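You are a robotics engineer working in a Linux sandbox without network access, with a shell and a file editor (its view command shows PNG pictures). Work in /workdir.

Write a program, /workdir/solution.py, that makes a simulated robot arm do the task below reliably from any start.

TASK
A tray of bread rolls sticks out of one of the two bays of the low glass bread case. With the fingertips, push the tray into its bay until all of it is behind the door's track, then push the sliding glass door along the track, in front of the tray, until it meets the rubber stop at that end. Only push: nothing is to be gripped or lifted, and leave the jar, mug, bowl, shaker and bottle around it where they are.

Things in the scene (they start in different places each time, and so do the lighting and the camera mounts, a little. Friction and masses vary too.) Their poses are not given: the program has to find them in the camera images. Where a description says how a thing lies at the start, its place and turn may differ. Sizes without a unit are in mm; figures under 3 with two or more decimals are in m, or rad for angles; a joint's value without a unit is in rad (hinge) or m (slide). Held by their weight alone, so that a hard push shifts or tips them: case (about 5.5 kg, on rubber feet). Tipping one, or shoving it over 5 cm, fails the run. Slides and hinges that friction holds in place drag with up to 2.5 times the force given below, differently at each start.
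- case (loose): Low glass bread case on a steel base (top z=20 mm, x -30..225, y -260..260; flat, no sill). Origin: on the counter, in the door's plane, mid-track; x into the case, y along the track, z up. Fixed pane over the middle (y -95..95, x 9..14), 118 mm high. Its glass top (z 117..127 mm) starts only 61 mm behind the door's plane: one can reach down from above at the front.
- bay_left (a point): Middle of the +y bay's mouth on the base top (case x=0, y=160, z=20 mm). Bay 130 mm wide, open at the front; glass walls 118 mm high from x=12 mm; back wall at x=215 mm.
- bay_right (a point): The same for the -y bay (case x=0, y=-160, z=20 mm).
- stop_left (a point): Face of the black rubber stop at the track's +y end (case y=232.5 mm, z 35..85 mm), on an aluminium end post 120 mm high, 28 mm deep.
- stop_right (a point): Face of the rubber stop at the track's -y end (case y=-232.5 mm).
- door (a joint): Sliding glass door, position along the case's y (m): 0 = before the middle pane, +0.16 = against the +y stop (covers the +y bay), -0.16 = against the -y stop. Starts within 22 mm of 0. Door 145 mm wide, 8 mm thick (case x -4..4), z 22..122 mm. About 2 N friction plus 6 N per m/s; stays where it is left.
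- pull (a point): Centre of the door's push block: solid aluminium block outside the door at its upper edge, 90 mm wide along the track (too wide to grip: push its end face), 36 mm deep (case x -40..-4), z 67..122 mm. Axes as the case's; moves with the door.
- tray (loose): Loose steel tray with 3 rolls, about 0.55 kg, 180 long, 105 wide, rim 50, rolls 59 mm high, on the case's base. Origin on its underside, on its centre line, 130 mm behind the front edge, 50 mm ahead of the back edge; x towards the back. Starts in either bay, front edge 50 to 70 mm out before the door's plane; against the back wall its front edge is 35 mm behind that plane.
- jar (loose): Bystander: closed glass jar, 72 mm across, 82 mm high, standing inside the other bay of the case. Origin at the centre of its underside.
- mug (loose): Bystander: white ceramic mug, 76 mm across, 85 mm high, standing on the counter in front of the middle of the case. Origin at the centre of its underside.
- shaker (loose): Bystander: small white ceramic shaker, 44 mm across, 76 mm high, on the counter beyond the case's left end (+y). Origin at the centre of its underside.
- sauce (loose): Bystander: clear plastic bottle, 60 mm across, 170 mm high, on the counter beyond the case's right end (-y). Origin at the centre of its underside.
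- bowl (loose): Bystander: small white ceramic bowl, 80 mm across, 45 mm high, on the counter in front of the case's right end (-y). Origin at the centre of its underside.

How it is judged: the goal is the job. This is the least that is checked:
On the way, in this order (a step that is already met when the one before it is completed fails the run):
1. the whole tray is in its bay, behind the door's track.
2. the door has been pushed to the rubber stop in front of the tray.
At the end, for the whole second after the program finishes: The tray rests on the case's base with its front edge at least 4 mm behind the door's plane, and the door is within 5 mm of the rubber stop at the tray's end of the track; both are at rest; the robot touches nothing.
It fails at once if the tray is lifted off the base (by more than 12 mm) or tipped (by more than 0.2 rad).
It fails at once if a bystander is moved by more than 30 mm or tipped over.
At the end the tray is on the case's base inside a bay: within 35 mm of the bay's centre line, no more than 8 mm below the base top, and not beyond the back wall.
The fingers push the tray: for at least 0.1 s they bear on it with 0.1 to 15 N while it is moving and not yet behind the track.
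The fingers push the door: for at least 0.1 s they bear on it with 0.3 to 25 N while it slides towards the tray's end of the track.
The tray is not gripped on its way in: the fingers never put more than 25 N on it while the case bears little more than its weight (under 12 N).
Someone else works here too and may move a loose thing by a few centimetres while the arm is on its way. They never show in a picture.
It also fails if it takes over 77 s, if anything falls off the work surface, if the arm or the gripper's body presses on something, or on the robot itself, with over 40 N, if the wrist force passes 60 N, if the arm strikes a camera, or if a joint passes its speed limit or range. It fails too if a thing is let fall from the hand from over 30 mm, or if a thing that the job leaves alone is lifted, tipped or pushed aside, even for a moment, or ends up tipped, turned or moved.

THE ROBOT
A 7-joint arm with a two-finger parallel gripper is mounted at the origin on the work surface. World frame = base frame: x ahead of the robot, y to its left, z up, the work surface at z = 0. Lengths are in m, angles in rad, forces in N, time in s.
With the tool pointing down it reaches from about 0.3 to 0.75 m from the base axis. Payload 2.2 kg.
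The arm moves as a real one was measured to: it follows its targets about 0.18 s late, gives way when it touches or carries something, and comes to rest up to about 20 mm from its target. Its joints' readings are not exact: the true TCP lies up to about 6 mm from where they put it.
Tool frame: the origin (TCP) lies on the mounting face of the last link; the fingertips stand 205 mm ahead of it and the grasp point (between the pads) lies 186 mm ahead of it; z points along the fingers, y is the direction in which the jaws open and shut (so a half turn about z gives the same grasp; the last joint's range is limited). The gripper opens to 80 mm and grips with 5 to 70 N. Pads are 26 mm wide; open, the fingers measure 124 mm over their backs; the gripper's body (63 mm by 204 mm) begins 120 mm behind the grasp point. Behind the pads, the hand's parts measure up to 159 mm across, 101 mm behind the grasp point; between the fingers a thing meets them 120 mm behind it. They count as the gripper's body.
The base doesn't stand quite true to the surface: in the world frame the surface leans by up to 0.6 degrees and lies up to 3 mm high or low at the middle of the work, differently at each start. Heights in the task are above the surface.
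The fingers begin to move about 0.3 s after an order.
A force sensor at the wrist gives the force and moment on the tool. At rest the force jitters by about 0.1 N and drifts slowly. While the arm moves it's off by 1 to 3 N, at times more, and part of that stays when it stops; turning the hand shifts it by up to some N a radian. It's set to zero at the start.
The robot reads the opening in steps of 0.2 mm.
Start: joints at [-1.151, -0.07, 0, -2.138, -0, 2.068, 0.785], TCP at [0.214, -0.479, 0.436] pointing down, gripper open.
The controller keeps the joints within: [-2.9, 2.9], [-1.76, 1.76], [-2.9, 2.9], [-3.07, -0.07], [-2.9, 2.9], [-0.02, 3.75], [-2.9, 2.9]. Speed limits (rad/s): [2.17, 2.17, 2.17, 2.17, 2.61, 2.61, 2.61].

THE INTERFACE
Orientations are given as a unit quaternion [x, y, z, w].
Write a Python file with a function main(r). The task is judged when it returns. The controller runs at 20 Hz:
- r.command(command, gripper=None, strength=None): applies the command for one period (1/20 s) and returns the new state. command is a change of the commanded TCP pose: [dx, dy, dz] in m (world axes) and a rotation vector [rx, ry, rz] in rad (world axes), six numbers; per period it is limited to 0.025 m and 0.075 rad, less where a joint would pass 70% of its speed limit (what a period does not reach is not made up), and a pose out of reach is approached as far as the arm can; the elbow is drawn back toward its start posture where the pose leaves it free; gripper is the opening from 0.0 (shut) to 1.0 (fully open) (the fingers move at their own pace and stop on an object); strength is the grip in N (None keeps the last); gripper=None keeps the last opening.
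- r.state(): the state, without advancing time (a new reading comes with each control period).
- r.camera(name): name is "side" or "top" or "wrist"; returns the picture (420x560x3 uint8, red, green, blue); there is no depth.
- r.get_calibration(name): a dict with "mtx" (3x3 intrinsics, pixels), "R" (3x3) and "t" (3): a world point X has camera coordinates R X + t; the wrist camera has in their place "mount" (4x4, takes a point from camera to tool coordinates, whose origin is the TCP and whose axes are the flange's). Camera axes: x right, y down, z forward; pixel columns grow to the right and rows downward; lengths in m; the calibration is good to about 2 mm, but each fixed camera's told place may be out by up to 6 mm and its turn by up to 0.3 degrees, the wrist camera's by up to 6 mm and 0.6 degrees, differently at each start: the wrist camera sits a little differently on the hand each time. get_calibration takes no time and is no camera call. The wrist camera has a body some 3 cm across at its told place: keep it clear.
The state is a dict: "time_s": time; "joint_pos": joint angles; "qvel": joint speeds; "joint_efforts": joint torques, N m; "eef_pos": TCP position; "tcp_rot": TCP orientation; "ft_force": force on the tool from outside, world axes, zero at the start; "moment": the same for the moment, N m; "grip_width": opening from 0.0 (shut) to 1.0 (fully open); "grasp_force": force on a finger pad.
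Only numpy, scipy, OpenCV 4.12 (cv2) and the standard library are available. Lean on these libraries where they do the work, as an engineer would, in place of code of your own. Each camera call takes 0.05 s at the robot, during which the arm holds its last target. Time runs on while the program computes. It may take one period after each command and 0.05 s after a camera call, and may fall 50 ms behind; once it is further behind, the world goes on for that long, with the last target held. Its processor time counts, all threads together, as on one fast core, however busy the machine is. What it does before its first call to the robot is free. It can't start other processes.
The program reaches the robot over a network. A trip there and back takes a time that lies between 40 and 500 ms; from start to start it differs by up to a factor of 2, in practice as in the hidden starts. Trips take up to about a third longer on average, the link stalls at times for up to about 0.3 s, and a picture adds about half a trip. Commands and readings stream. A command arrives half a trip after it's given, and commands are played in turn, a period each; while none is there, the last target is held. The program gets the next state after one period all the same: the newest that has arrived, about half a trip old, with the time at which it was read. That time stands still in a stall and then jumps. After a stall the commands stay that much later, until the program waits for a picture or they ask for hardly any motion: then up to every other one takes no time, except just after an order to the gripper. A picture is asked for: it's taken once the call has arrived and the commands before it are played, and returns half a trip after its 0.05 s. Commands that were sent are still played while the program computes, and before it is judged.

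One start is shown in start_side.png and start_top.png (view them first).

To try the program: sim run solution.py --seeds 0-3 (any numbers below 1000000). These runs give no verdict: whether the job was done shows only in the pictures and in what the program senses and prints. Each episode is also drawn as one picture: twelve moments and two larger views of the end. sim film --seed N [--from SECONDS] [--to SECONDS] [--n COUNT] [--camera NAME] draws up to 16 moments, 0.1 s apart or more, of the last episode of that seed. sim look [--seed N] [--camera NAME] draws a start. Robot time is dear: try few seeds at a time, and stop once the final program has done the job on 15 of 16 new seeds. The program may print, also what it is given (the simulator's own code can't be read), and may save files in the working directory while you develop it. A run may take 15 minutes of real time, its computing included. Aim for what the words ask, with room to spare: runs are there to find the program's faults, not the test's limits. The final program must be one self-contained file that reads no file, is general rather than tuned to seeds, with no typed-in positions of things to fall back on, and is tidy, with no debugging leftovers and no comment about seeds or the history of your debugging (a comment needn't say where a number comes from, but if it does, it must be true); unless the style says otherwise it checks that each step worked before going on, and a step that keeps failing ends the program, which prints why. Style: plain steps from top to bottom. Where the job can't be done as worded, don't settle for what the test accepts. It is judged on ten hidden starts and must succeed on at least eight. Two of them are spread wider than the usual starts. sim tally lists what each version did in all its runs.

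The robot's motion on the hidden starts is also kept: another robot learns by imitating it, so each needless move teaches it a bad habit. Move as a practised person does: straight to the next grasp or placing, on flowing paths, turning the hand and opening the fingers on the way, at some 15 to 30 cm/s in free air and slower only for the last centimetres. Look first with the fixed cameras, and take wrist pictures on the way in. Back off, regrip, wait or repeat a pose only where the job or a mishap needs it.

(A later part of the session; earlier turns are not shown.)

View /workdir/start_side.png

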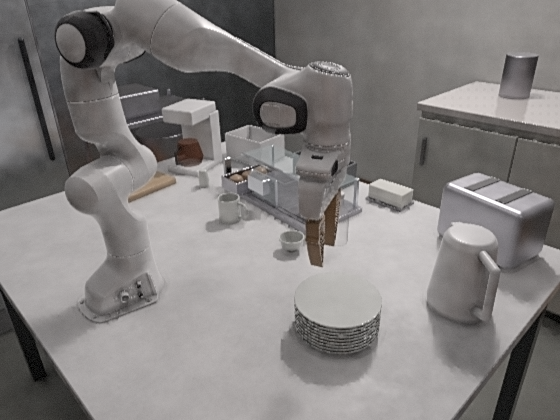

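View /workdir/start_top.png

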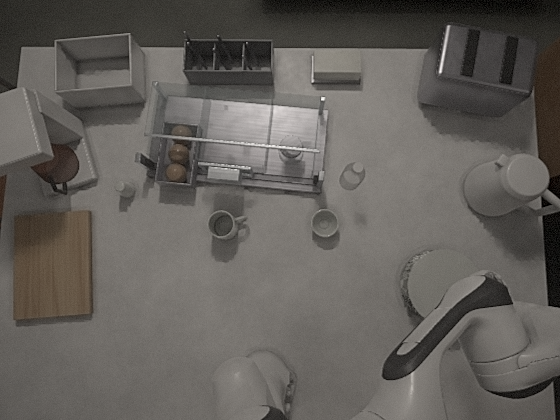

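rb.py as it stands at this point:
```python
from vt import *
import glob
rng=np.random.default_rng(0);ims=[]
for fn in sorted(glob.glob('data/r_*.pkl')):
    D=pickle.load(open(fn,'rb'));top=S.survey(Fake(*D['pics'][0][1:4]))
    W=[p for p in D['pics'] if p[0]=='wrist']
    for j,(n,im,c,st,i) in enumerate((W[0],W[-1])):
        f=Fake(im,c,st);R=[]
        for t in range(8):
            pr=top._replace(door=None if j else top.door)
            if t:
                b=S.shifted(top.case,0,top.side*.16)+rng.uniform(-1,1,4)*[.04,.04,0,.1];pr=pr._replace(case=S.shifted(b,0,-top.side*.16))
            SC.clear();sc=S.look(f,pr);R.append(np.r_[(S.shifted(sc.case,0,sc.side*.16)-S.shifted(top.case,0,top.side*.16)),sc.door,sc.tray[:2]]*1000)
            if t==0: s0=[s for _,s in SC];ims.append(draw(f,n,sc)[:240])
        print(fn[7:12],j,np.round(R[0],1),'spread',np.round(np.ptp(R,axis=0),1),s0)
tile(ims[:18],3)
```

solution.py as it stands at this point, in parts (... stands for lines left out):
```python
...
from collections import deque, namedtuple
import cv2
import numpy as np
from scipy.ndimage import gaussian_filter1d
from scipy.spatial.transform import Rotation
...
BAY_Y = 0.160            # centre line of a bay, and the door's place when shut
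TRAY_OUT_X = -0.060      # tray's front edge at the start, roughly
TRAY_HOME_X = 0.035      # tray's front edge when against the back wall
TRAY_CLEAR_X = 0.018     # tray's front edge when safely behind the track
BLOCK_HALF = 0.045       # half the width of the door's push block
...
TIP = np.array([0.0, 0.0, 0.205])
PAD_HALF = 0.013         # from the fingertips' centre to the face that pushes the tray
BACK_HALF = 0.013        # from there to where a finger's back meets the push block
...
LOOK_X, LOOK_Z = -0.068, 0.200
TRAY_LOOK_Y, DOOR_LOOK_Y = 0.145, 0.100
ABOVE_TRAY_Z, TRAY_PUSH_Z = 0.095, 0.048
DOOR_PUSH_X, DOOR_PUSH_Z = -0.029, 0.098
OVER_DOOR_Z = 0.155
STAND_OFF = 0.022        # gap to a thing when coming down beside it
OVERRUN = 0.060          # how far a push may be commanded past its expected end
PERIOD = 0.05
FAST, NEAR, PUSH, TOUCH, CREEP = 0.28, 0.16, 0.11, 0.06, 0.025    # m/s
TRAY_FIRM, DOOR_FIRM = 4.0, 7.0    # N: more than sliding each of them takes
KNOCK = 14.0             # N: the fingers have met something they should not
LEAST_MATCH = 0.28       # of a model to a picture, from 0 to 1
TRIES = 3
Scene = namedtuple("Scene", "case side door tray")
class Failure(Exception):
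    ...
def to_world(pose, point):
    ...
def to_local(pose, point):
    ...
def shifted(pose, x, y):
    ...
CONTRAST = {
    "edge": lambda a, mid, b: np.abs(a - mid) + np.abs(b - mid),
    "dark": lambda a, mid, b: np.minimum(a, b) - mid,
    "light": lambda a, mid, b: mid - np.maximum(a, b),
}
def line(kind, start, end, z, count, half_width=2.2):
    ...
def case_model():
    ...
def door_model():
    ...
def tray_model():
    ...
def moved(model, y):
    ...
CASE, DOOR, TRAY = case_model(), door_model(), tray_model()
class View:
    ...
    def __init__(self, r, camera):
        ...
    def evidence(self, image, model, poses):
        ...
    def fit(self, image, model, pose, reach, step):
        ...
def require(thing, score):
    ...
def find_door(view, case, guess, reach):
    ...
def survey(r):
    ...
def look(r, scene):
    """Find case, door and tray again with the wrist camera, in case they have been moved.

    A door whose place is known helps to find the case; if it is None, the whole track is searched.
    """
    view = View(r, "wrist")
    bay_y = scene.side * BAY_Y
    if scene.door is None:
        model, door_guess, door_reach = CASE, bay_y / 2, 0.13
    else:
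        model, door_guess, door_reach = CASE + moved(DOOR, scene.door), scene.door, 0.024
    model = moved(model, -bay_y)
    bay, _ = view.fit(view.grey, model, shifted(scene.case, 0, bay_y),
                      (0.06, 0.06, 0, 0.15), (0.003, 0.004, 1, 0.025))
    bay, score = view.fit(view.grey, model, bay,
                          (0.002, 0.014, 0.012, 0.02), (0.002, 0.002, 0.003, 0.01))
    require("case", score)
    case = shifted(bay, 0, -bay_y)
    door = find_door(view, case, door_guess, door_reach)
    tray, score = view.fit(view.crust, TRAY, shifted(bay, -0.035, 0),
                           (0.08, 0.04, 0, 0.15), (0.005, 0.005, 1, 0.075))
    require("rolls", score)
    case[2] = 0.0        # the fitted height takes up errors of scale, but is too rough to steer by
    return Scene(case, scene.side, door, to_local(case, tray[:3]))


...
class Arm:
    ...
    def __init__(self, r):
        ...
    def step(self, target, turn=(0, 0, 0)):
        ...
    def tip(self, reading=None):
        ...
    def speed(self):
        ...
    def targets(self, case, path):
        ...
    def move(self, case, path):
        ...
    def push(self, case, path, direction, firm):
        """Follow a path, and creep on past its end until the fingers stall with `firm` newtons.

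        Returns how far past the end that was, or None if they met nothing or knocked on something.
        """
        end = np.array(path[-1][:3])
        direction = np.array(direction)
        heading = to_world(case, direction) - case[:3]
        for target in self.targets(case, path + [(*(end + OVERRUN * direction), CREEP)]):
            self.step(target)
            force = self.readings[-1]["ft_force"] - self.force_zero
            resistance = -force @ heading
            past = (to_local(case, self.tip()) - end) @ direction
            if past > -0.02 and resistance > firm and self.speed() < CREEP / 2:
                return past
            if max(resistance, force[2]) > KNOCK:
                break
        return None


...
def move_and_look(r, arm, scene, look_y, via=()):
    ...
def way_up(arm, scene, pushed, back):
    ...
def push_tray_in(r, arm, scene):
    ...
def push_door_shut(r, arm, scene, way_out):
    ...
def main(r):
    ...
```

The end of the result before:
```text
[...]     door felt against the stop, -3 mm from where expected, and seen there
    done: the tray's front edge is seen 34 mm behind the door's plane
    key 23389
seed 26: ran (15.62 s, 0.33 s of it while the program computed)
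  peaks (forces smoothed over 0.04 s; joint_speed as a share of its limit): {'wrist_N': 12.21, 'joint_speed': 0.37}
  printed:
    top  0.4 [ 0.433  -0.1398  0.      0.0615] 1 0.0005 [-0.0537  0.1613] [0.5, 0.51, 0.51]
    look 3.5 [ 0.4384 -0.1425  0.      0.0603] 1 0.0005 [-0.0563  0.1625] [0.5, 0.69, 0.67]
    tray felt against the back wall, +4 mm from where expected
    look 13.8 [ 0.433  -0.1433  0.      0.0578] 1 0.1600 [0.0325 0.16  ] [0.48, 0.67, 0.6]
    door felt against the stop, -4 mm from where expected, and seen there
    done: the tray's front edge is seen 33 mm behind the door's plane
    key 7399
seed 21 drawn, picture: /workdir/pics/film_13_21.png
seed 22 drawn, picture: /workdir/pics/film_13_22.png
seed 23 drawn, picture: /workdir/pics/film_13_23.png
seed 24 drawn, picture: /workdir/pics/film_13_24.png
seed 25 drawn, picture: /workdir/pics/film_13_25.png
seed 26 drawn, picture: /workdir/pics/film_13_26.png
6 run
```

```bash
cd /workdir; export OPENBLAS_NUM_THREADS=1; python3 rb.py; python3 an.py 22728 67231 7399 49395; cp v2.png v3.png; python3 an.py 49395 37978 22728 67231 23389 7399
```

View /workdir/v.png

View /workdir/v3.png

```text
22728 0 [  -1.    -1.9    0.    -2.5    1.   -55.  -157.5] spread [0.5 0.5 0.  3.7 2.  1.3 2.5] [0.53, 0.72, 0.68]
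22728 1 [  -7.1   -2.7    0.     0.  -159.    37.9 -164.8] spread [0.4 0.5 0.  2.9 0.5 0.5 2.3] [0.55, 0.75, 0.58]
23389 0 [   6.5   -1.2    0.     0.    12.   -68.8 -165. ] spread [ 0.7  0.4  0.  12.1  1.   1.2  1.3] [0.53, 0.72, 0.7]
23389 1 [   0.3    1.     0.     0.  -160.5   33.8 -165. ] spread [0.6 0.4 0.  2.3 0.  1.3 1.3] [0.54, 0.73, 0.57]
37978 0 [  5.3  -2.2   0.   18.8  -7.5 -58.8 162.5] spread [0.8 3.6 0.  9.3 5.5 2.5 5. ] [0.49, 0.71, 0.68]
37978 1 [ -3.   -2.1   0.   12.5 159.   38.7 162.5] spread [0.5 1.1 0.  2.9 1.5 7.8 3.7] [0.49, 0.74, 0.57]
49395 0 [  2.1 -13.4   0.    6.3 -13.5 -57.5 170. ] spread [0.5 0.5 0.  5.3 0.  1.2 1.3] [0.54, 0.79, 0.7]
49395 1 [ -2.7  -9.7   0.    2.5 159.   35.  161.3] spread [0.7 2.6 0.  1.7 2.5 1.4 1.3] [0.56, 0.77, 0.63]
67231 0 [  12.8   -8.     0.     3.8  -19.   -57.6 -152.3] spread [0.4 0.4 0.  2.  1.5 0.  0. ] [0.55, 0.75, 0.69]
67231 1 [   7.8   -7.5    0.     2.5 -160.    33.7 -156.3] spread [0.6 1.4 0.  1.6 0.5 2.5 2.5] [0.53, 0.73, 0.61]
7399. 0 [  5.7  -2.7   0.   -1.2   0.5 -56.3 162.5] spread [0.5 0.8 0.  3.5 1.5 0.1 0.1] [0.5, 0.69, 0.67]
7399. 1 [ -1.1  -6.1   0.    0.  162.5  33.7 161.3] spread [0.4 1.  0.  2.6 3.5 1.3 1.2] [0.47, 0.65, 0.59]
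76857 0 [  6.7  -1.2   0.    0.   21.  -50.  161.3] spread [ 4.7  1.2  0.  47.7  3.   3.8  2.5] [0.45, 0.55, 0.74]
76857 1 [  6.1   3.8   0.   -3.7 155.5  38.  154.1] spread [19.4 15.7  0.   5.1 32.  16.8 15.3] [0.49, 0.75, 0.71]
82465 0 [   1.9   -4.7    0.     0.    -4.   -56.3 -162.5] spread [0.3 0.8 0.  4.  2.5 5.  1.3] [0.51, 0.71, 0.69]
82465 1 [  -3.7   -6.2    0.     8.7 -158.    35.  -158.7] spread [0.4 2.  0.  2.2 2.  1.3 2.5] [0.53, 0.76, 0.62]
88828 0 [  2.8  -0.8   0.   12.5 -14.5 -55.  160. ] spread [0.6 2.2 0.  5.1 5.  1.3 2.5] [0.51, 0.71, 0.7]
88828 1 [  1.3   2.1   0.   -2.5 158.   34.8 157.5] spread [0.5 2.2 0.  2.6 1.  2.3 2.5] [0.52, 0.77, 0.7]
96703 0 [  7.8  -7.    0.    0.   20.5 -68.7 163.7] spread [0.4 0.4 0.  2.3 0.5 0.  0. ] [0.54, 0.61, 0.73]
96703 1 [  5.5  -6.9   0.    0.  159.5  33.8 163.8] spread [0.3 0.5 0.  1.4 0.5 0.  0. ] [0.58, 0.82, 0.69]
```

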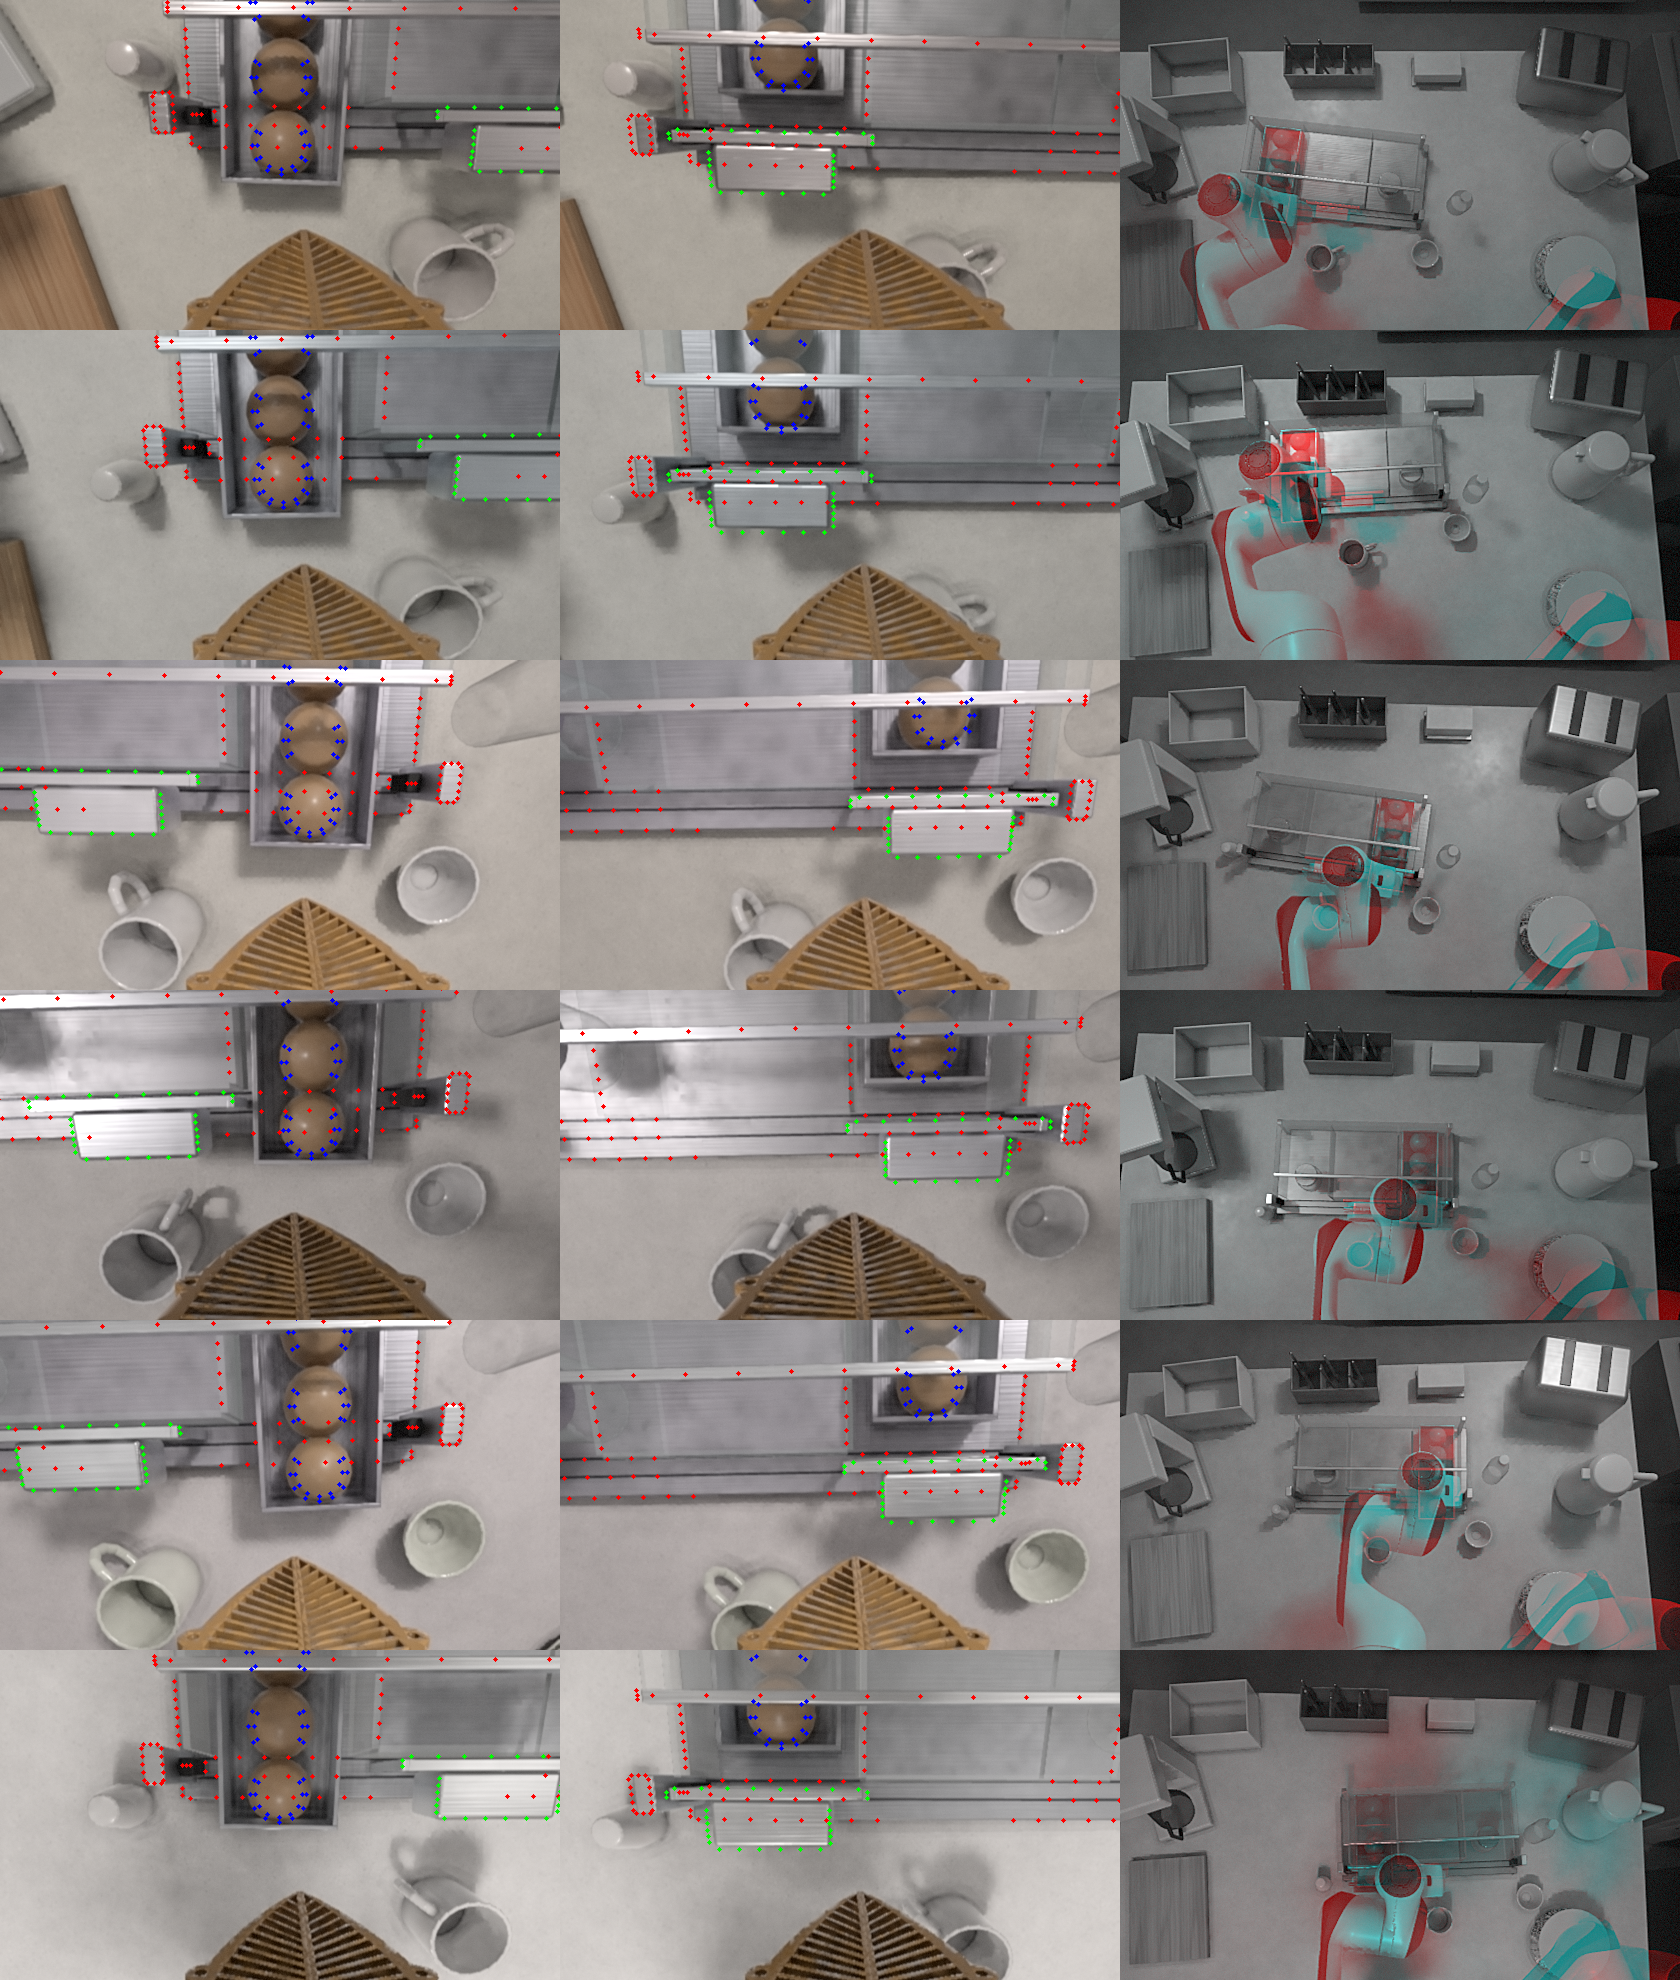

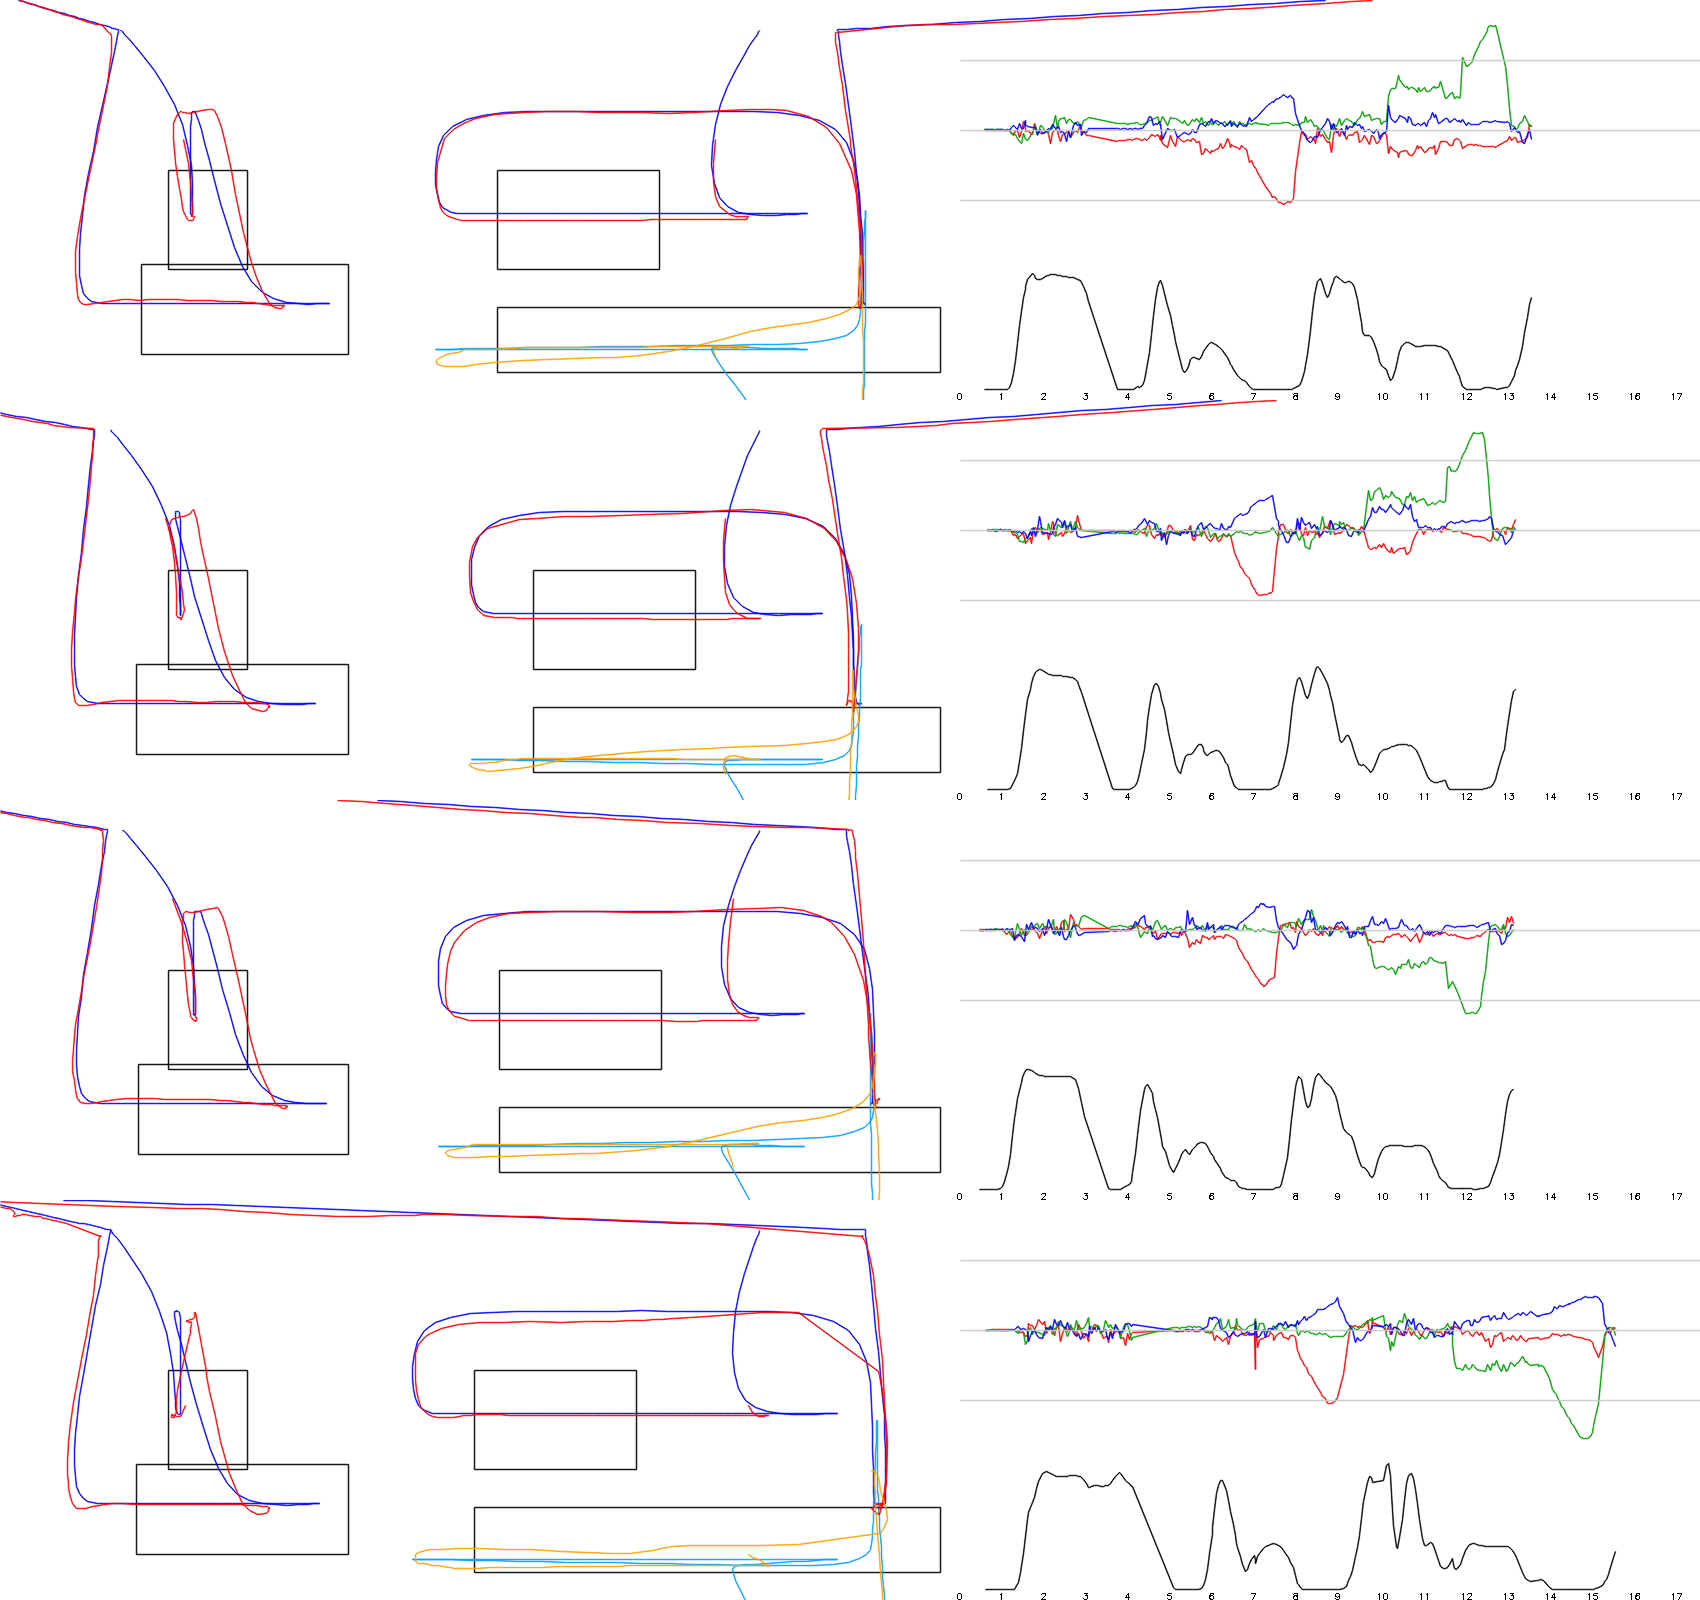

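```bash
cd /workdir; python3 - <<'E'
s=open('solution.py').read()
s=s.replace("""            if past > -0.02 and resistance > firm and self.speed() < CREEP / 2:
""","""            stalled = resistance > KNOCK or (resistance > firm and self.speed() < CREEP / 2)
            if stalled and past > -0.025:
""")
s=s.replace("(0.002, 0.014, 0.012, 0.02), (0.002, 0.002, 0.003, 0.01)","(0.004, 0.014, 0.012, 0.05), (0.002, 0.002, 0.003, 0.01)")
open('solution.py','w').write(s)
E
OPENBLAS_NUM_THREADS=1 python3 rb.py | awk '$2==0'
cat > inj.py <<'E'

_s2=survey; _l2=look; N=[0]
def off(sc,e):
    b=shifted(sc.case,e[0],sc.side*(.16+e[1]))+[0,0,0,e[2]]; return sc._replace(case=shifted(b,0,-sc.side*.16))
def survey(r): return off(_s2(r),E1)
def look(r,sc):
    N[0]+=1; sc=_l2(r,sc); return off(sc,E2) if N[0]==1 else sc
E
t(){ (cat solution.py devtail.py inj.py; echo "E1=$2;E2=$3") > dev_inj.py; sim run dev_inj.py --seeds $1; }
t 35 "(-.035,.03,.08)" "(0,0,0)"; t 36 "(.04,-.03,-.08)" "(0,.03,0)"; t 20 "(0,0,0)" "(-.03,0,0)"
```

```text
22728 0 [  -1.    -1.9    0.    -2.5    1.   -55.  -157.5] spread [0.5 0.5 0.  3.7 2.  1.3 2.5] [0.53, 0.72, 0.68]
23389 0 [   6.5   -1.2    0.     0.    12.   -68.8 -165. ] spread [ 0.7  0.4  0.  12.1  1.   1.2  1.3] [0.53, 0.72, 0.7]
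37978 0 [  5.3  -2.2   0.   18.8  -7.5 -58.8 162.5] spread [0.8 3.6 0.  9.3 5.5 2.5 5. ] [0.49, 0.71, 0.68]
49395 0 [  2.1 -13.4   0.    6.3 -13.5 -57.5 170. ] spread [0.5 0.5 0.  5.3 0.  1.2 1.3] [0.54, 0.79, 0.7]
67231 0 [  12.8   -8.     0.     3.8  -19.   -57.6 -152.3] spread [0.4 0.4 0.  2.  1.5 0.  0. ] [0.55, 0.75, 0.69]
7399. 0 [  5.7  -2.7   0.   -1.2   0.5 -56.3 162.5] spread [0.5 0.8 0.  3.5 1.5 0.1 0.1] [0.5, 0.69, 0.67]
76857 0 [  6.7  -1.2   0.    0.   21.  -50.  161.3] spread [0.5 1.2 0.  1.7 3.  0.  0. ] [0.45, 0.55, 0.74]
82465 0 [   1.9   -4.7    0.     0.    -4.   -56.3 -162.5] spread [0.3 0.8 0.  4.  2.5 5.  1.3] [0.51, 0.71, 0.69]
88828 0 [  2.8  -0.8   0.   12.5 -14.5 -55.  160. ] spread [0.6 2.2 0.  5.1 5.  1.3 2.5] [0.51, 0.71, 0.7]
96703 0 [  7.8  -7.    0.    0.   20.5 -68.7 163.7] spread [0.4 0.4 0.  2.3 0.5 0.  0. ] [0.54, 0.61, 0.73]
seed 35: ran (16.21 s, 0.37 s of it while the program computed)
  peaks (forces smoothed over 0.04 s; joint_speed as a share of its limit): {'wrist_N': 11.33, 'joint_speed': 0.32}
  printed:
    top  0.5 [ 0.5383 -0.0953  0.      0.14  ] 1 -0.0080 [-0.065   0.1531] [0.45, 0.46, 0.62]
    look 3.9 [ 0.5403 -0.0993  0.      0.1425] 1 -0.0085 [-0.0701  0.15  ] [0.45, 0.66, 0.74]
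    tray felt against the back wall, -1 mm from where expected
    look 14.2 [ 0.5341 -0.1022  0.      0.145 ] 1 0.1615 [0.0336 0.1624] [0.45, 0.64, 0.66]
    door felt against the stop, -4 mm from where expected, and seen there
    done: the tray's front edge is seen 34 mm behind the door's plane
    key 78806
seed 35 drawn, picture: /workdir/pics/film_14_35.png
1 run
seed 36: ran (18.07 s, 0.47 s of it while the program computed)
  peaks (forces smoothed over 0.04 s; joint_speed as a share of its limit): {'wrist_N': 18.66, 'joint_speed': 0.36}
  printed:
    top  0.6 [ 0.4984  0.038   0.     -0.026 ] -1 0.0180 [-0.0636 -0.1679] [0.52, 0.57, 0.73]
    look 3.6 [ 0.5042  0.0311  0.     -0.026 ] -1 0.0205 [-0.0637 -0.1662] [0.47, 0.64, 0.66]
    tray not felt against the back wall: looking again
    look 9.2 [ 0.4986  0.0337  0.     -0.0222] -1 0.0205 [ 0.0199 -0.1638] [0.61, 0.67, 0.71]
    look 16.1 [ 0.4992  0.0322  0.     -0.026 ] -1 -0.1595 [ 0.0188 -0.1625] [0.59, 0.76, 0.7]
    door felt against the stop, -8 mm from where expected, and seen there
    done: the tray's front edge is seen 19 mm behind the door's plane
    key 1118
seed 36 drawn, picture: /workdir/pics/film_15_36.png
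1 run
seed 20: ran (20.21 s, 0.47 s of it while the program computed)
  peaks (forces smoothed over 0.04 s; joint_speed as a share of its limit): {'wrist_N': 13.68, 'joint_speed': 0.37}
  printed:
    top  0.5 [0.4522 0.064  0.     0.009 ] 1 -0.0155 [-0.062   0.1503] [0.48, 0.48, 0.59]
    look 4.5 [0.4591 0.0655 0.     0.0227] 1 -0.0185 [-0.0601  0.1525] [0.47, 0.77, 0.66]
    tray not felt against the back wall: looking again
    look 11.4 [0.4536 0.0649 0.     0.0165] 1 -0.0185 [0.0386 0.1589] [0.56, 0.72, 0.72]
    look 18.3 [0.4526 0.0709 0.     0.0103] 1 0.1600 [0.035  0.1525] [0.53, 0.71, 0.63]
    door felt against the stop, +4 mm from where expected, and seen there
    done: the tray's front edge is seen 35 mm behind the door's plane
    key 10017
seed 20 drawn, picture: /workdir/pics/film_16_20.png
1 run
```

View /workdir/pics/film_15_36.png

```bash
cd /workdir; cat solution.py
```

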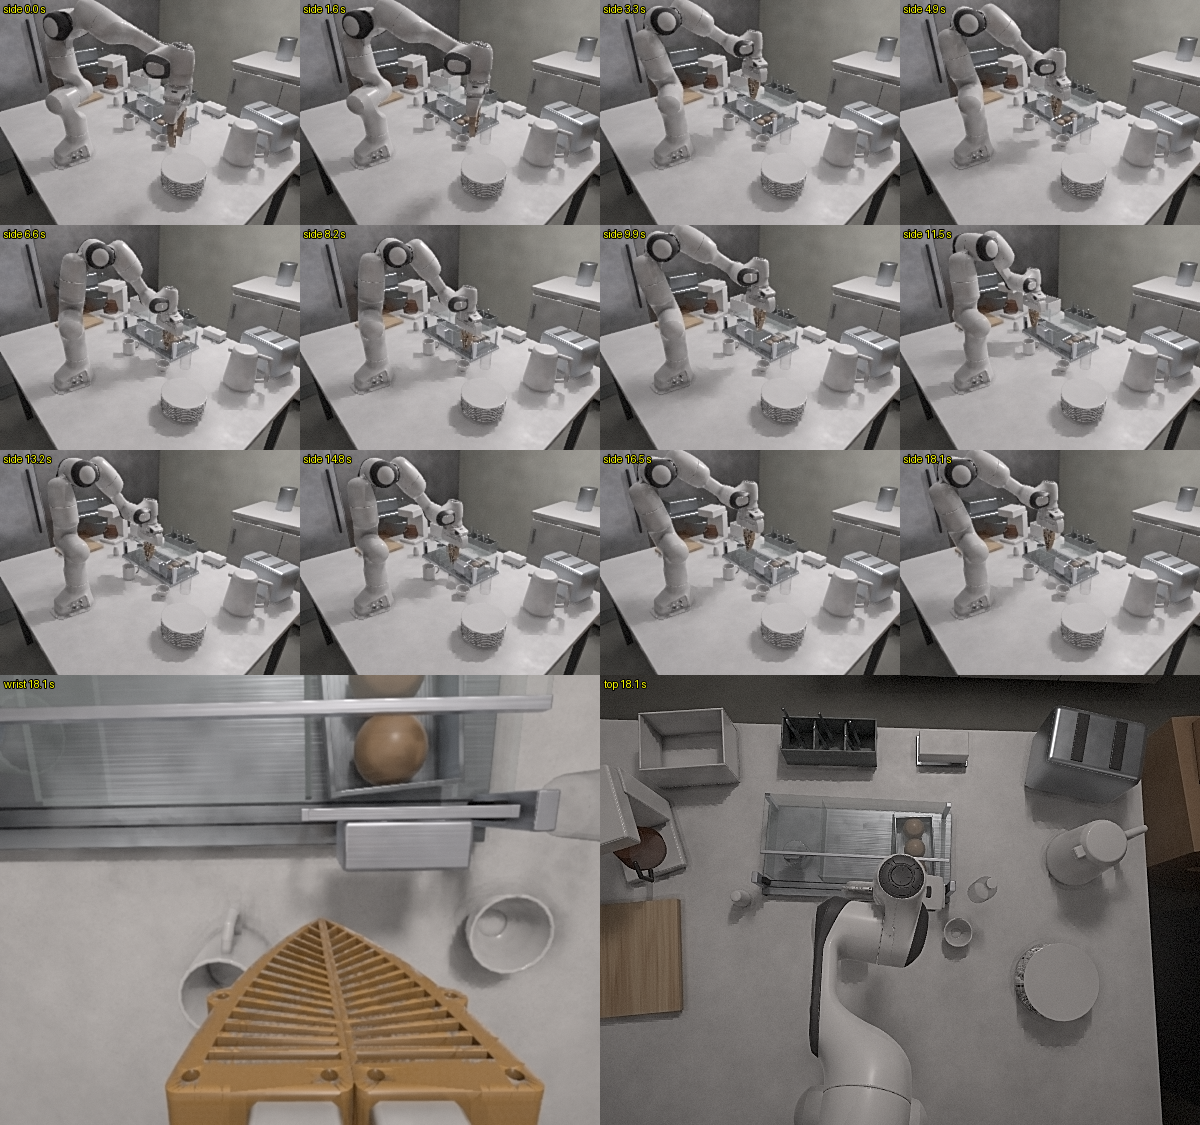

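```text
"""Push the tray of rolls into its bay, then slide the glass door shut in front of it.

The top camera finds the case, tray and door; a wrist picture on the way in refines them.
Both pushes are made with the shut fingertips pointing down, and end when the fingers are
felt to stall. Lengths are in m, except in the picture models, which are written in mm.
"""
from collections import deque, namedtuple

import cv2
import numpy as np
from scipy.ndimage import gaussian_filter1d
from scipy.spatial.transform import Rotation

cv2.setNumThreads(1)

# The case, in its own frame: x into it, y along the track, z up.
BAY_Y = 0.160            # centre line of a bay, and the door's place when shut
TRAY_OUT_X = -0.060      # tray's front edge at the start, roughly
TRAY_HOME_X = 0.035      # tray's front edge when against the back wall
TRAY_CLEAR_X = 0.018     # tray's front edge when safely behind the track
BLOCK_HALF = 0.045       # half the width of the door's push block

# The hand.
TIP = np.array([0.0, 0.0, 0.205])
PAD_HALF = 0.013         # from the fingertips' centre to the face that pushes the tray
BACK_HALF = 0.013        # from there to where a finger's back meets the push block

# Fingertip paths, in the case's frame.
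LOOK_X, LOOK_Z = -0.068, 0.200
TRAY_LOOK_Y, DOOR_LOOK_Y = 0.145, 0.100
ABOVE_TRAY_Z, TRAY_PUSH_Z = 0.095, 0.048
DOOR_PUSH_X, DOOR_PUSH_Z = -0.029, 0.098
OVER_DOOR_Z = 0.155
STAND_OFF = 0.022        # gap to a thing when coming down beside it
OVERRUN = 0.060          # how far a push may be commanded past its expected end

PERIOD = 0.05
FAST, NEAR, PUSH, TOUCH, CREEP = 0.28, 0.16, 0.11, 0.06, 0.025    # m/s
TRAY_FIRM, DOOR_FIRM = 4.0, 7.0    # N: more than sliding each of them takes
KNOCK = 14.0             # N: the fingers have met something they should not
LEAST_MATCH = 0.28       # of a model to a picture, from 0 to 1
TRIES = 3

Scene = namedtuple("Scene", "case side door tray")


class Failure(Exception):
    """A step did not work, and the job cannot go on."""


# ---------------------------------------------------------------- frames
# A pose is [x, y, z, yaw] in the world.

def to_world(pose, point):
    return pose[:3] + Rotation.from_euler("z", pose[3]).apply(point)


def to_local(pose, point):
    return Rotation.from_euler("z", -pose[3]).apply(point - pose[:3])


def shifted(pose, x, y):
    return np.append(to_world(pose, [x, y, 0.0]), pose[3])


# ---------------------------------------------------------------- picture models
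# A model is a list of (kind, probes). A probe is three points across a visible feature,
# and the kind says which contrast is expected between them.

CONTRAST = {
    "edge": lambda a, mid, b: np.abs(a - mid) + np.abs(b - mid),
    "dark": lambda a, mid, b: np.minimum(a, b) - mid,
    "light": lambda a, mid, b: mid - np.maximum(a, b),
}


def line(kind, start, end, z, count, half_width=2.2):
    """Probes across a level line."""
    mid = np.linspace([*start, z], [*end, z], count)
    across = np.cross(mid[-1] - mid[0], [0, 0, 1])
    across *= half_width / np.linalg.norm(across)
    return kind, np.stack([mid - across, mid, mid + across], axis=1) / 1000


def case_model():
    model = [line("light", (65.5, -232), (65.5, 232), 127, 14, 8)]     # trim of the glass top
    for s in (1, -1):
        model += [
            line("dark", (9, s * 105), (9, s * 225), 20, 6, 4),        # track
            line("dark", (-9, s * 105), (-9, s * 225), 20, 6, 4),
            line("edge", (-30, s * 70), (-30, s * 252), 20, 8),        # base
            line("edge", (-27, s * 260), (-21, s * 260), 20, 2),
            line("edge", (22, s * 260), (78, s * 260), 20, 8),
            line("edge", (18, s * 90), (56, s * 90), 118, 5),          # top of a bay's inner wall
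            line("edge", (63, s * 242), (68, s * 242), 127, 3),        # end of the trim
            line("dark", (0, s * 235), (0, s * 242), 80, 3, 13),       # rubber stop
            line("edge", (-4, s * 232.5), (4, s * 232.5), 35, 2),
            line("edge", (-11, s * 245), (11, s * 245), 120, 5),       # top of the end post
            line("edge", (-11, s * 259), (11, s * 259), 120, 5),
            line("edge", (13.5, s * 247), (13.5, s * 257), 120, 3),
            line("edge", (-13.5, s * 247), (-13.5, s * 257), 120, 3),
        ]
    return model


def door_model():
    model = [line("edge", (-40, -38), (-40, 38), 122, 6),              # front of the push block
             line("edge", (4.5, -66), (4.5, 66), 122, 8)]              # back of the top rail
    for s in (1, -1):
        model += [line("edge", (-35, s * 45), (-11, s * 45), 122, 6),  # their ends
                  line("edge", (-2, s * 72.5), (2, s * 72.5), 122, 2)]
    return model


def tray_model():
    """The outlines of the three rolls, from the middle of the tray's front edge."""
    model = []
    flanks = [60, 90, 120, -60, -90, -120]
    for x, angles in ((31, flanks + [150, 180, -150]), (90, flanks), (149, flanks + [30, 0, -30])):
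        outward = Rotation.from_euler("z", angles, degrees=True).apply([1, 0, 0])
        for margin in (2.5, 7):
            inside, outside = ([x, 0, 51] + (28.5 + m) * outward for m in (-margin, margin))
            model.append(("light", np.stack([outside, inside, outside], axis=1) / 1000))
    return model


def moved(model, y):
    return [(kind, probes + [0, y, 0]) for kind, probes in model]


CASE, DOOR, TRAY = case_model(), door_model(), tray_model()


# ---------------------------------------------------------------- seeing

class View:
    """A picture, as brightness and as crust colour, with its world-to-pixel projection."""

    def __init__(self, r, camera):
        picture = r.camera(camera).astype(np.float32)
        calibration = r.get_calibration(camera)
        if camera == "wrist":
            state = r.state()
            tool = np.eye(4)
            tool[:3, :3] = Rotation.from_quat(state["tcp_rot"]).as_matrix()
            tool[:3, 3] = state["eef_pos"]
            self.projection = calibration["mtx"] @ np.linalg.inv(tool @ calibration["mount"])[:3]
            # The fingers are as brown as the rolls: keep only the rows above their tips.
            _, row, depth = self.projection @ tool @ [PAD_HALF, 0, TIP[2], 1]
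            picture = cv2.GaussianBlur(picture[:int(row / depth)], (0, 0), 1.0)
        else:
            self.projection = calibration["mtx"] @ np.c_[calibration["R"], calibration["t"]]
            picture = cv2.GaussianBlur(picture, (0, 0), 0.6)
        grey = np.log(cv2.cvtColor(picture, cv2.COLOR_RGB2GRAY) + 20)
        self.grey = grey - cv2.GaussianBlur(grey, (0, 0), 5)          # without smooth shading
        self.crust = np.log((picture[..., 0] + 20) / (picture[..., 2] + 20))

    def evidence(self, image, model, poses):
        """For each pose: the sum of the probes' matches (0 to 1 each), and how many are in view."""
        placements = np.tile(np.eye(4), (len(poses), 1, 1))
        cos, sin = np.cos(poses[:, 3]), np.sin(poses[:, 3])
        placements[:, :2, :2] = np.stack([cos, -sin, sin, cos], axis=1).reshape(-1, 2, 2)
        placements[:, :3, 3] = poses[:, :3]
        rows = np.ascontiguousarray((self.projection @ placements).swapaxes(0, 1), np.float32)
        total, seen = np.zeros(len(poses)), np.zeros(len(poses))
        for kind, probes in model:
            points = np.insert(probes.T.reshape(3, -1), 3, 1, axis=0).astype(np.float32)
            u, v, depth = points.T @ rows.swapaxes(1, 2)
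            values = cv2.remap(image, u / depth, v / depth, cv2.INTER_LINEAR, borderValue=np.nan)
            contrast = CONTRAST[kind](*values.reshape(3, len(probes), -1))
            seen += np.isfinite(contrast).sum(axis=0)
            contrast = np.fmax(contrast, 0)
            total += (contrast / (contrast + 0.1)).sum(axis=0)
        return total, seen

    def fit(self, image, model, pose, reach, step):
        """The best pose, and its score, on ever finer grids about a pose, along its axes."""
        reach, step = np.array(reach, float), np.array(step, float)
        for _ in range(3):
            axes = [s * np.arange(-n, n + 1) for s, n in zip(step, np.round(reach / step))]
            grid = np.stack(np.meshgrid(*axes), axis=-1).reshape(-1, 4)
            poses = np.c_[to_world(pose, grid[:, :3]), pose[3] + grid[:, 3]]
            batches = np.array_split(poses, len(poses) // 2000 + 1)
            total, seen = np.hstack([self.evidence(image, model, batch) for batch in batches])
            scores = total / np.maximum(seen, max(np.median(seen), 1))
            pose = poses[scores.argmax()]
            reach, step = np.minimum(reach, 1.5 * step), step / 2
        return pose, scores.max()


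def require(thing, score):
    if score < LEAST_MATCH:
        raise Failure(f"cannot make out the {thing} (match {score:.2f})")


def find_door(view, case, guess, reach):
    """The door's place along the track."""
    pose, score = view.fit(view.grey, DOOR, shifted(case, 0, guess),
                           (0.006, reach, 0, 0), (0.002, 0.002, 1, 1))
    require("door", score)
    return to_local(case, pose[:3])[1]


def survey(r):
    """Find the rolls anywhere in reach, then the case around them and its door, from above."""
    view = View(r, "top")
    middle_of_reach = np.array([0.525, 0, 0, 0])
    tray, score = view.fit(view.crust, TRAY, middle_of_reach,
                           (0.27, 0.5, 0, 0.45), (0.009, 0.009, 1, 0.15))
    require("rolls", score)

    fits = {side: view.fit(view.grey, moved(CASE, -side * BAY_Y), shifted(tray, -TRAY_OUT_X, 0),
                           (0.045, 0.025, 0, 0.12), (0.0025, 0.0025, 1, 0.008))
            for side in (1, -1)}
    side = max(fits, key=lambda s: fits[s][1])
    bay, score = fits[side]
    require("case", score)
    case = shifted(bay, 0, -side * BAY_Y)
    return Scene(case, side, find_door(view, case, 0, 0.04), to_local(case, tray[:3]))


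def look(r, scene):
    """Find case, door and tray again with the wrist camera, in case they have been moved.

    A door whose place is known helps to find the case; if it is None, the whole track is searched.
    """
    view = View(r, "wrist")
    bay_y = scene.side * BAY_Y
    if scene.door is None:
        model, door_guess, door_reach = CASE, bay_y / 2, 0.13
    else:
        model, door_guess, door_reach = CASE + moved(DOOR, scene.door), scene.door, 0.024
    model = moved(model, -bay_y)
    bay, _ = view.fit(view.grey, model, shifted(scene.case, 0, bay_y),
                      (0.06, 0.06, 0, 0.15), (0.003, 0.004, 1, 0.025))
    bay, score = view.fit(view.grey, model, bay,
                          (0.004, 0.014, 0.012, 0.05), (0.002, 0.002, 0.003, 0.01))
    require("case", score)
    case = shifted(bay, 0, -bay_y)
    door = find_door(view, case, door_guess, door_reach)
    tray, score = view.fit(view.crust, TRAY, shifted(bay, -0.035, 0),
                           (0.08, 0.04, 0, 0.15), (0.005, 0.005, 1, 0.075))
    require("rolls", score)
    case[2] = 0.0        # the fitted height takes up errors of scale, but is too rough to steer by
    return Scene(case, scene.side, door, to_local(case, tray[:3]))


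# ---------------------------------------------------------------- moving

class Arm:
    """Moves the shut fingertips along paths: lists of (x, y, z, speed) in the case's frame."""

    def __init__(self, r):
        self.r = r
        self.readings = deque([r.state()], maxlen=20)
        self.rotation = Rotation.from_quat(self.readings[0]["tcp_rot"])
        self.target = self.readings[0]["eef_pos"] - TIP
        self.force_zero = np.zeros(3)

    def step(self, target, turn=(0, 0, 0)):
        self.readings.append(self.r.command([*(target - self.target), *turn], gripper=0.0, strength=20))
        self.target = target

    def tip(self, reading=None):
        reading = reading or self.readings[-1]
        return reading["eef_pos"] + Rotation.from_quat(reading["tcp_rot"]).apply(TIP)

    def speed(self):
        """The fingertips' measured speed over the last 0.15 s or so."""
        for reading in reversed(self.readings):
            age = self.readings[-1]["time_s"] - reading["time_s"]
            if age > 0.14:
                return np.linalg.norm(self.tip() - self.tip(reading)) / age
        return np.inf

    def targets(self, case, path):
        """One target for each period, smoothed so that corners are round and speeds blend."""
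        path = np.array(path)
        corners = np.vstack([self.target, to_world(case, path[:, :3])])
        arrivals = np.cumsum([0, *np.linalg.norm(np.diff(corners, axis=0), axis=1) / path[:, 3]])
        times = np.arange(-0.25, arrivals[-1] + 0.3, PERIOD)
        straight = np.column_stack([np.interp(times, arrivals, axis) for axis in corners.T])
        return gaussian_filter1d(straight, 0.11 / PERIOD, axis=0, mode="nearest")

    def move(self, case, path):
        """Follow a free path, squaring the hand to the case on the way, and come to rest."""
        targets = self.targets(case, path)
        square = Rotation.from_euler("xz", [np.pi, case[3]])
        turn, self.rotation = (square * self.rotation.inv()).as_rotvec(), square
        strides = np.linalg.norm(np.diff([self.target, *targets], axis=0), axis=1)
        for target, stride in zip(targets, strides):
            self.step(target, turn * stride / strides.sum())
        for _ in range(3):
            self.step(self.target)

    def push(self, case, path, direction, firm):
        """Follow a path, and creep on past its end until the fingers stall with `firm` newtons.

        Returns how far past the end that was, or None if they met nothing or knocked on something.
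        """
        end = np.array(path[-1][:3])
        direction = np.array(direction)
        heading = to_world(case, direction) - case[:3]
        for target in self.targets(case, path + [(*(end + OVERRUN * direction), CREEP)]):
            self.step(target)
            force = self.readings[-1]["ft_force"] - self.force_zero
            resistance = -force @ heading
            past = (to_local(case, self.tip()) - end) @ direction
            stalled = resistance > KNOCK or (resistance > firm and self.speed() < CREEP / 2)
            if stalled and past > -0.025:
                return past
            if max(resistance, force[2]) > KNOCK:
                break
        return None


# ---------------------------------------------------------------- the job

def move_and_look(r, arm, scene, look_y, via=()):
    """Bring the hand above the front of the tray's bay, and look from there."""
    arm.move(scene.case, [*via, (LOOK_X, scene.side * look_y, LOOK_Z, FAST)])
    scene = look(r, scene)
    arm.force_zero = r.state()["ft_force"]
    return scene


def way_up(arm, scene, pushed, back):
    """A path that first takes the load off the fingers, so that they drag nothing up, then rises."""
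    tip, pushed = to_local(scene.case, arm.tip()), np.array(pushed)
    x, y, _ = tip - back * pushed
    return [(*(tip - STAND_OFF * pushed), NEAR), (x, y, OVER_DOOR_Z, FAST)]


def push_tray_in(r, arm, scene):
    """Push the tray to the back wall. Returns the scene, and the fingers' way out of the bay."""
    inward = (1, 0, 0)
    for _ in range(TRIES):
        touch_x, y = scene.tray[0] - PAD_HALF, scene.tray[1]
        home_x, home_y = TRAY_HOME_X - PAD_HALF, (y + scene.side * BAY_Y) / 2
        past = arm.push(scene.case, [(touch_x - STAND_OFF, y, ABOVE_TRAY_Z, FAST),
                                     (touch_x - STAND_OFF, y, TRAY_PUSH_Z, NEAR),
                                     (touch_x, y, TRAY_PUSH_Z, TOUCH),
                                     (home_x - 0.01, home_y, TRAY_PUSH_Z, PUSH),
                                     (home_x, home_y, TRAY_PUSH_Z, TOUCH)], inward, TRAY_FIRM)
        way_out = way_up(arm, scene, inward, back=0.05)
        if past is not None and abs(past) < 0.015:
            print(f"tray felt against the back wall, {1000 * past:+.0f} mm from where expected")
            # Touch tells the case's depth better than the camera does.
            return scene._replace(case=shifted(scene.case, 0.7 * past, 0)), way_out
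        print("tray not felt against the back wall: looking again")
        scene = move_and_look(r, arm, scene, TRAY_LOOK_Y, way_out)
        if scene.tray[0] > TRAY_CLEAR_X:
            return scene, []
    raise Failure(f"the tray will not go in: its front edge stays at {1000 * scene.tray[0]:+.0f} mm")


def push_door_shut(r, arm, scene, way_out):
    """Cross over the push block, and push its far end until the door meets the stop."""
    side = scene.side
    along = (0, side, 0)
    for _ in range(TRIES):
        touch_y = scene.door - side * (BLOCK_HALF + BACK_HALF)
        shut_y = side * (BAY_Y - BLOCK_HALF - BACK_HALF)
        down_y = touch_y - side * STAND_OFF
        past = arm.push(scene.case, [*way_out,
                                     (DOOR_PUSH_X, down_y, OVER_DOOR_Z, FAST),
                                     (DOOR_PUSH_X, down_y, DOOR_PUSH_Z, NEAR),
                                     (DOOR_PUSH_X, touch_y, DOOR_PUSH_Z, TOUCH),
                                     (DOOR_PUSH_X, shut_y, DOOR_PUSH_Z, PUSH)], along, DOOR_FIRM)
        way_out = []
        felt = past is not None
        scene = move_and_look(r, arm, scene._replace(door=side * BAY_Y if felt else None),
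                              DOOR_LOOK_Y, way_up(arm, scene, along, back=STAND_OFF))
        gap = BAY_Y - side * scene.door
        if felt and gap < 0.008:
            print(f"door felt against the stop, {1000 * past:+.0f} mm from where expected, and seen there")
            return scene
        print(f"door not confirmed at the stop: it looks {1000 * gap:.0f} mm short")
    raise Failure("the door will not shut")


def main(r):
    arm = Arm(r)
    try:
        scene = survey(r)
        scene = move_and_look(r, arm, scene, TRAY_LOOK_Y)
        scene, way_out = push_tray_in(r, arm, scene)
        scene = push_door_shut(r, arm, scene, way_out)
        print(f"done: the tray's front edge is seen {1000 * scene.tray[0]:.0f} mm behind the door's plane")
    except Failure as why:
        print("gave up:", why)
```

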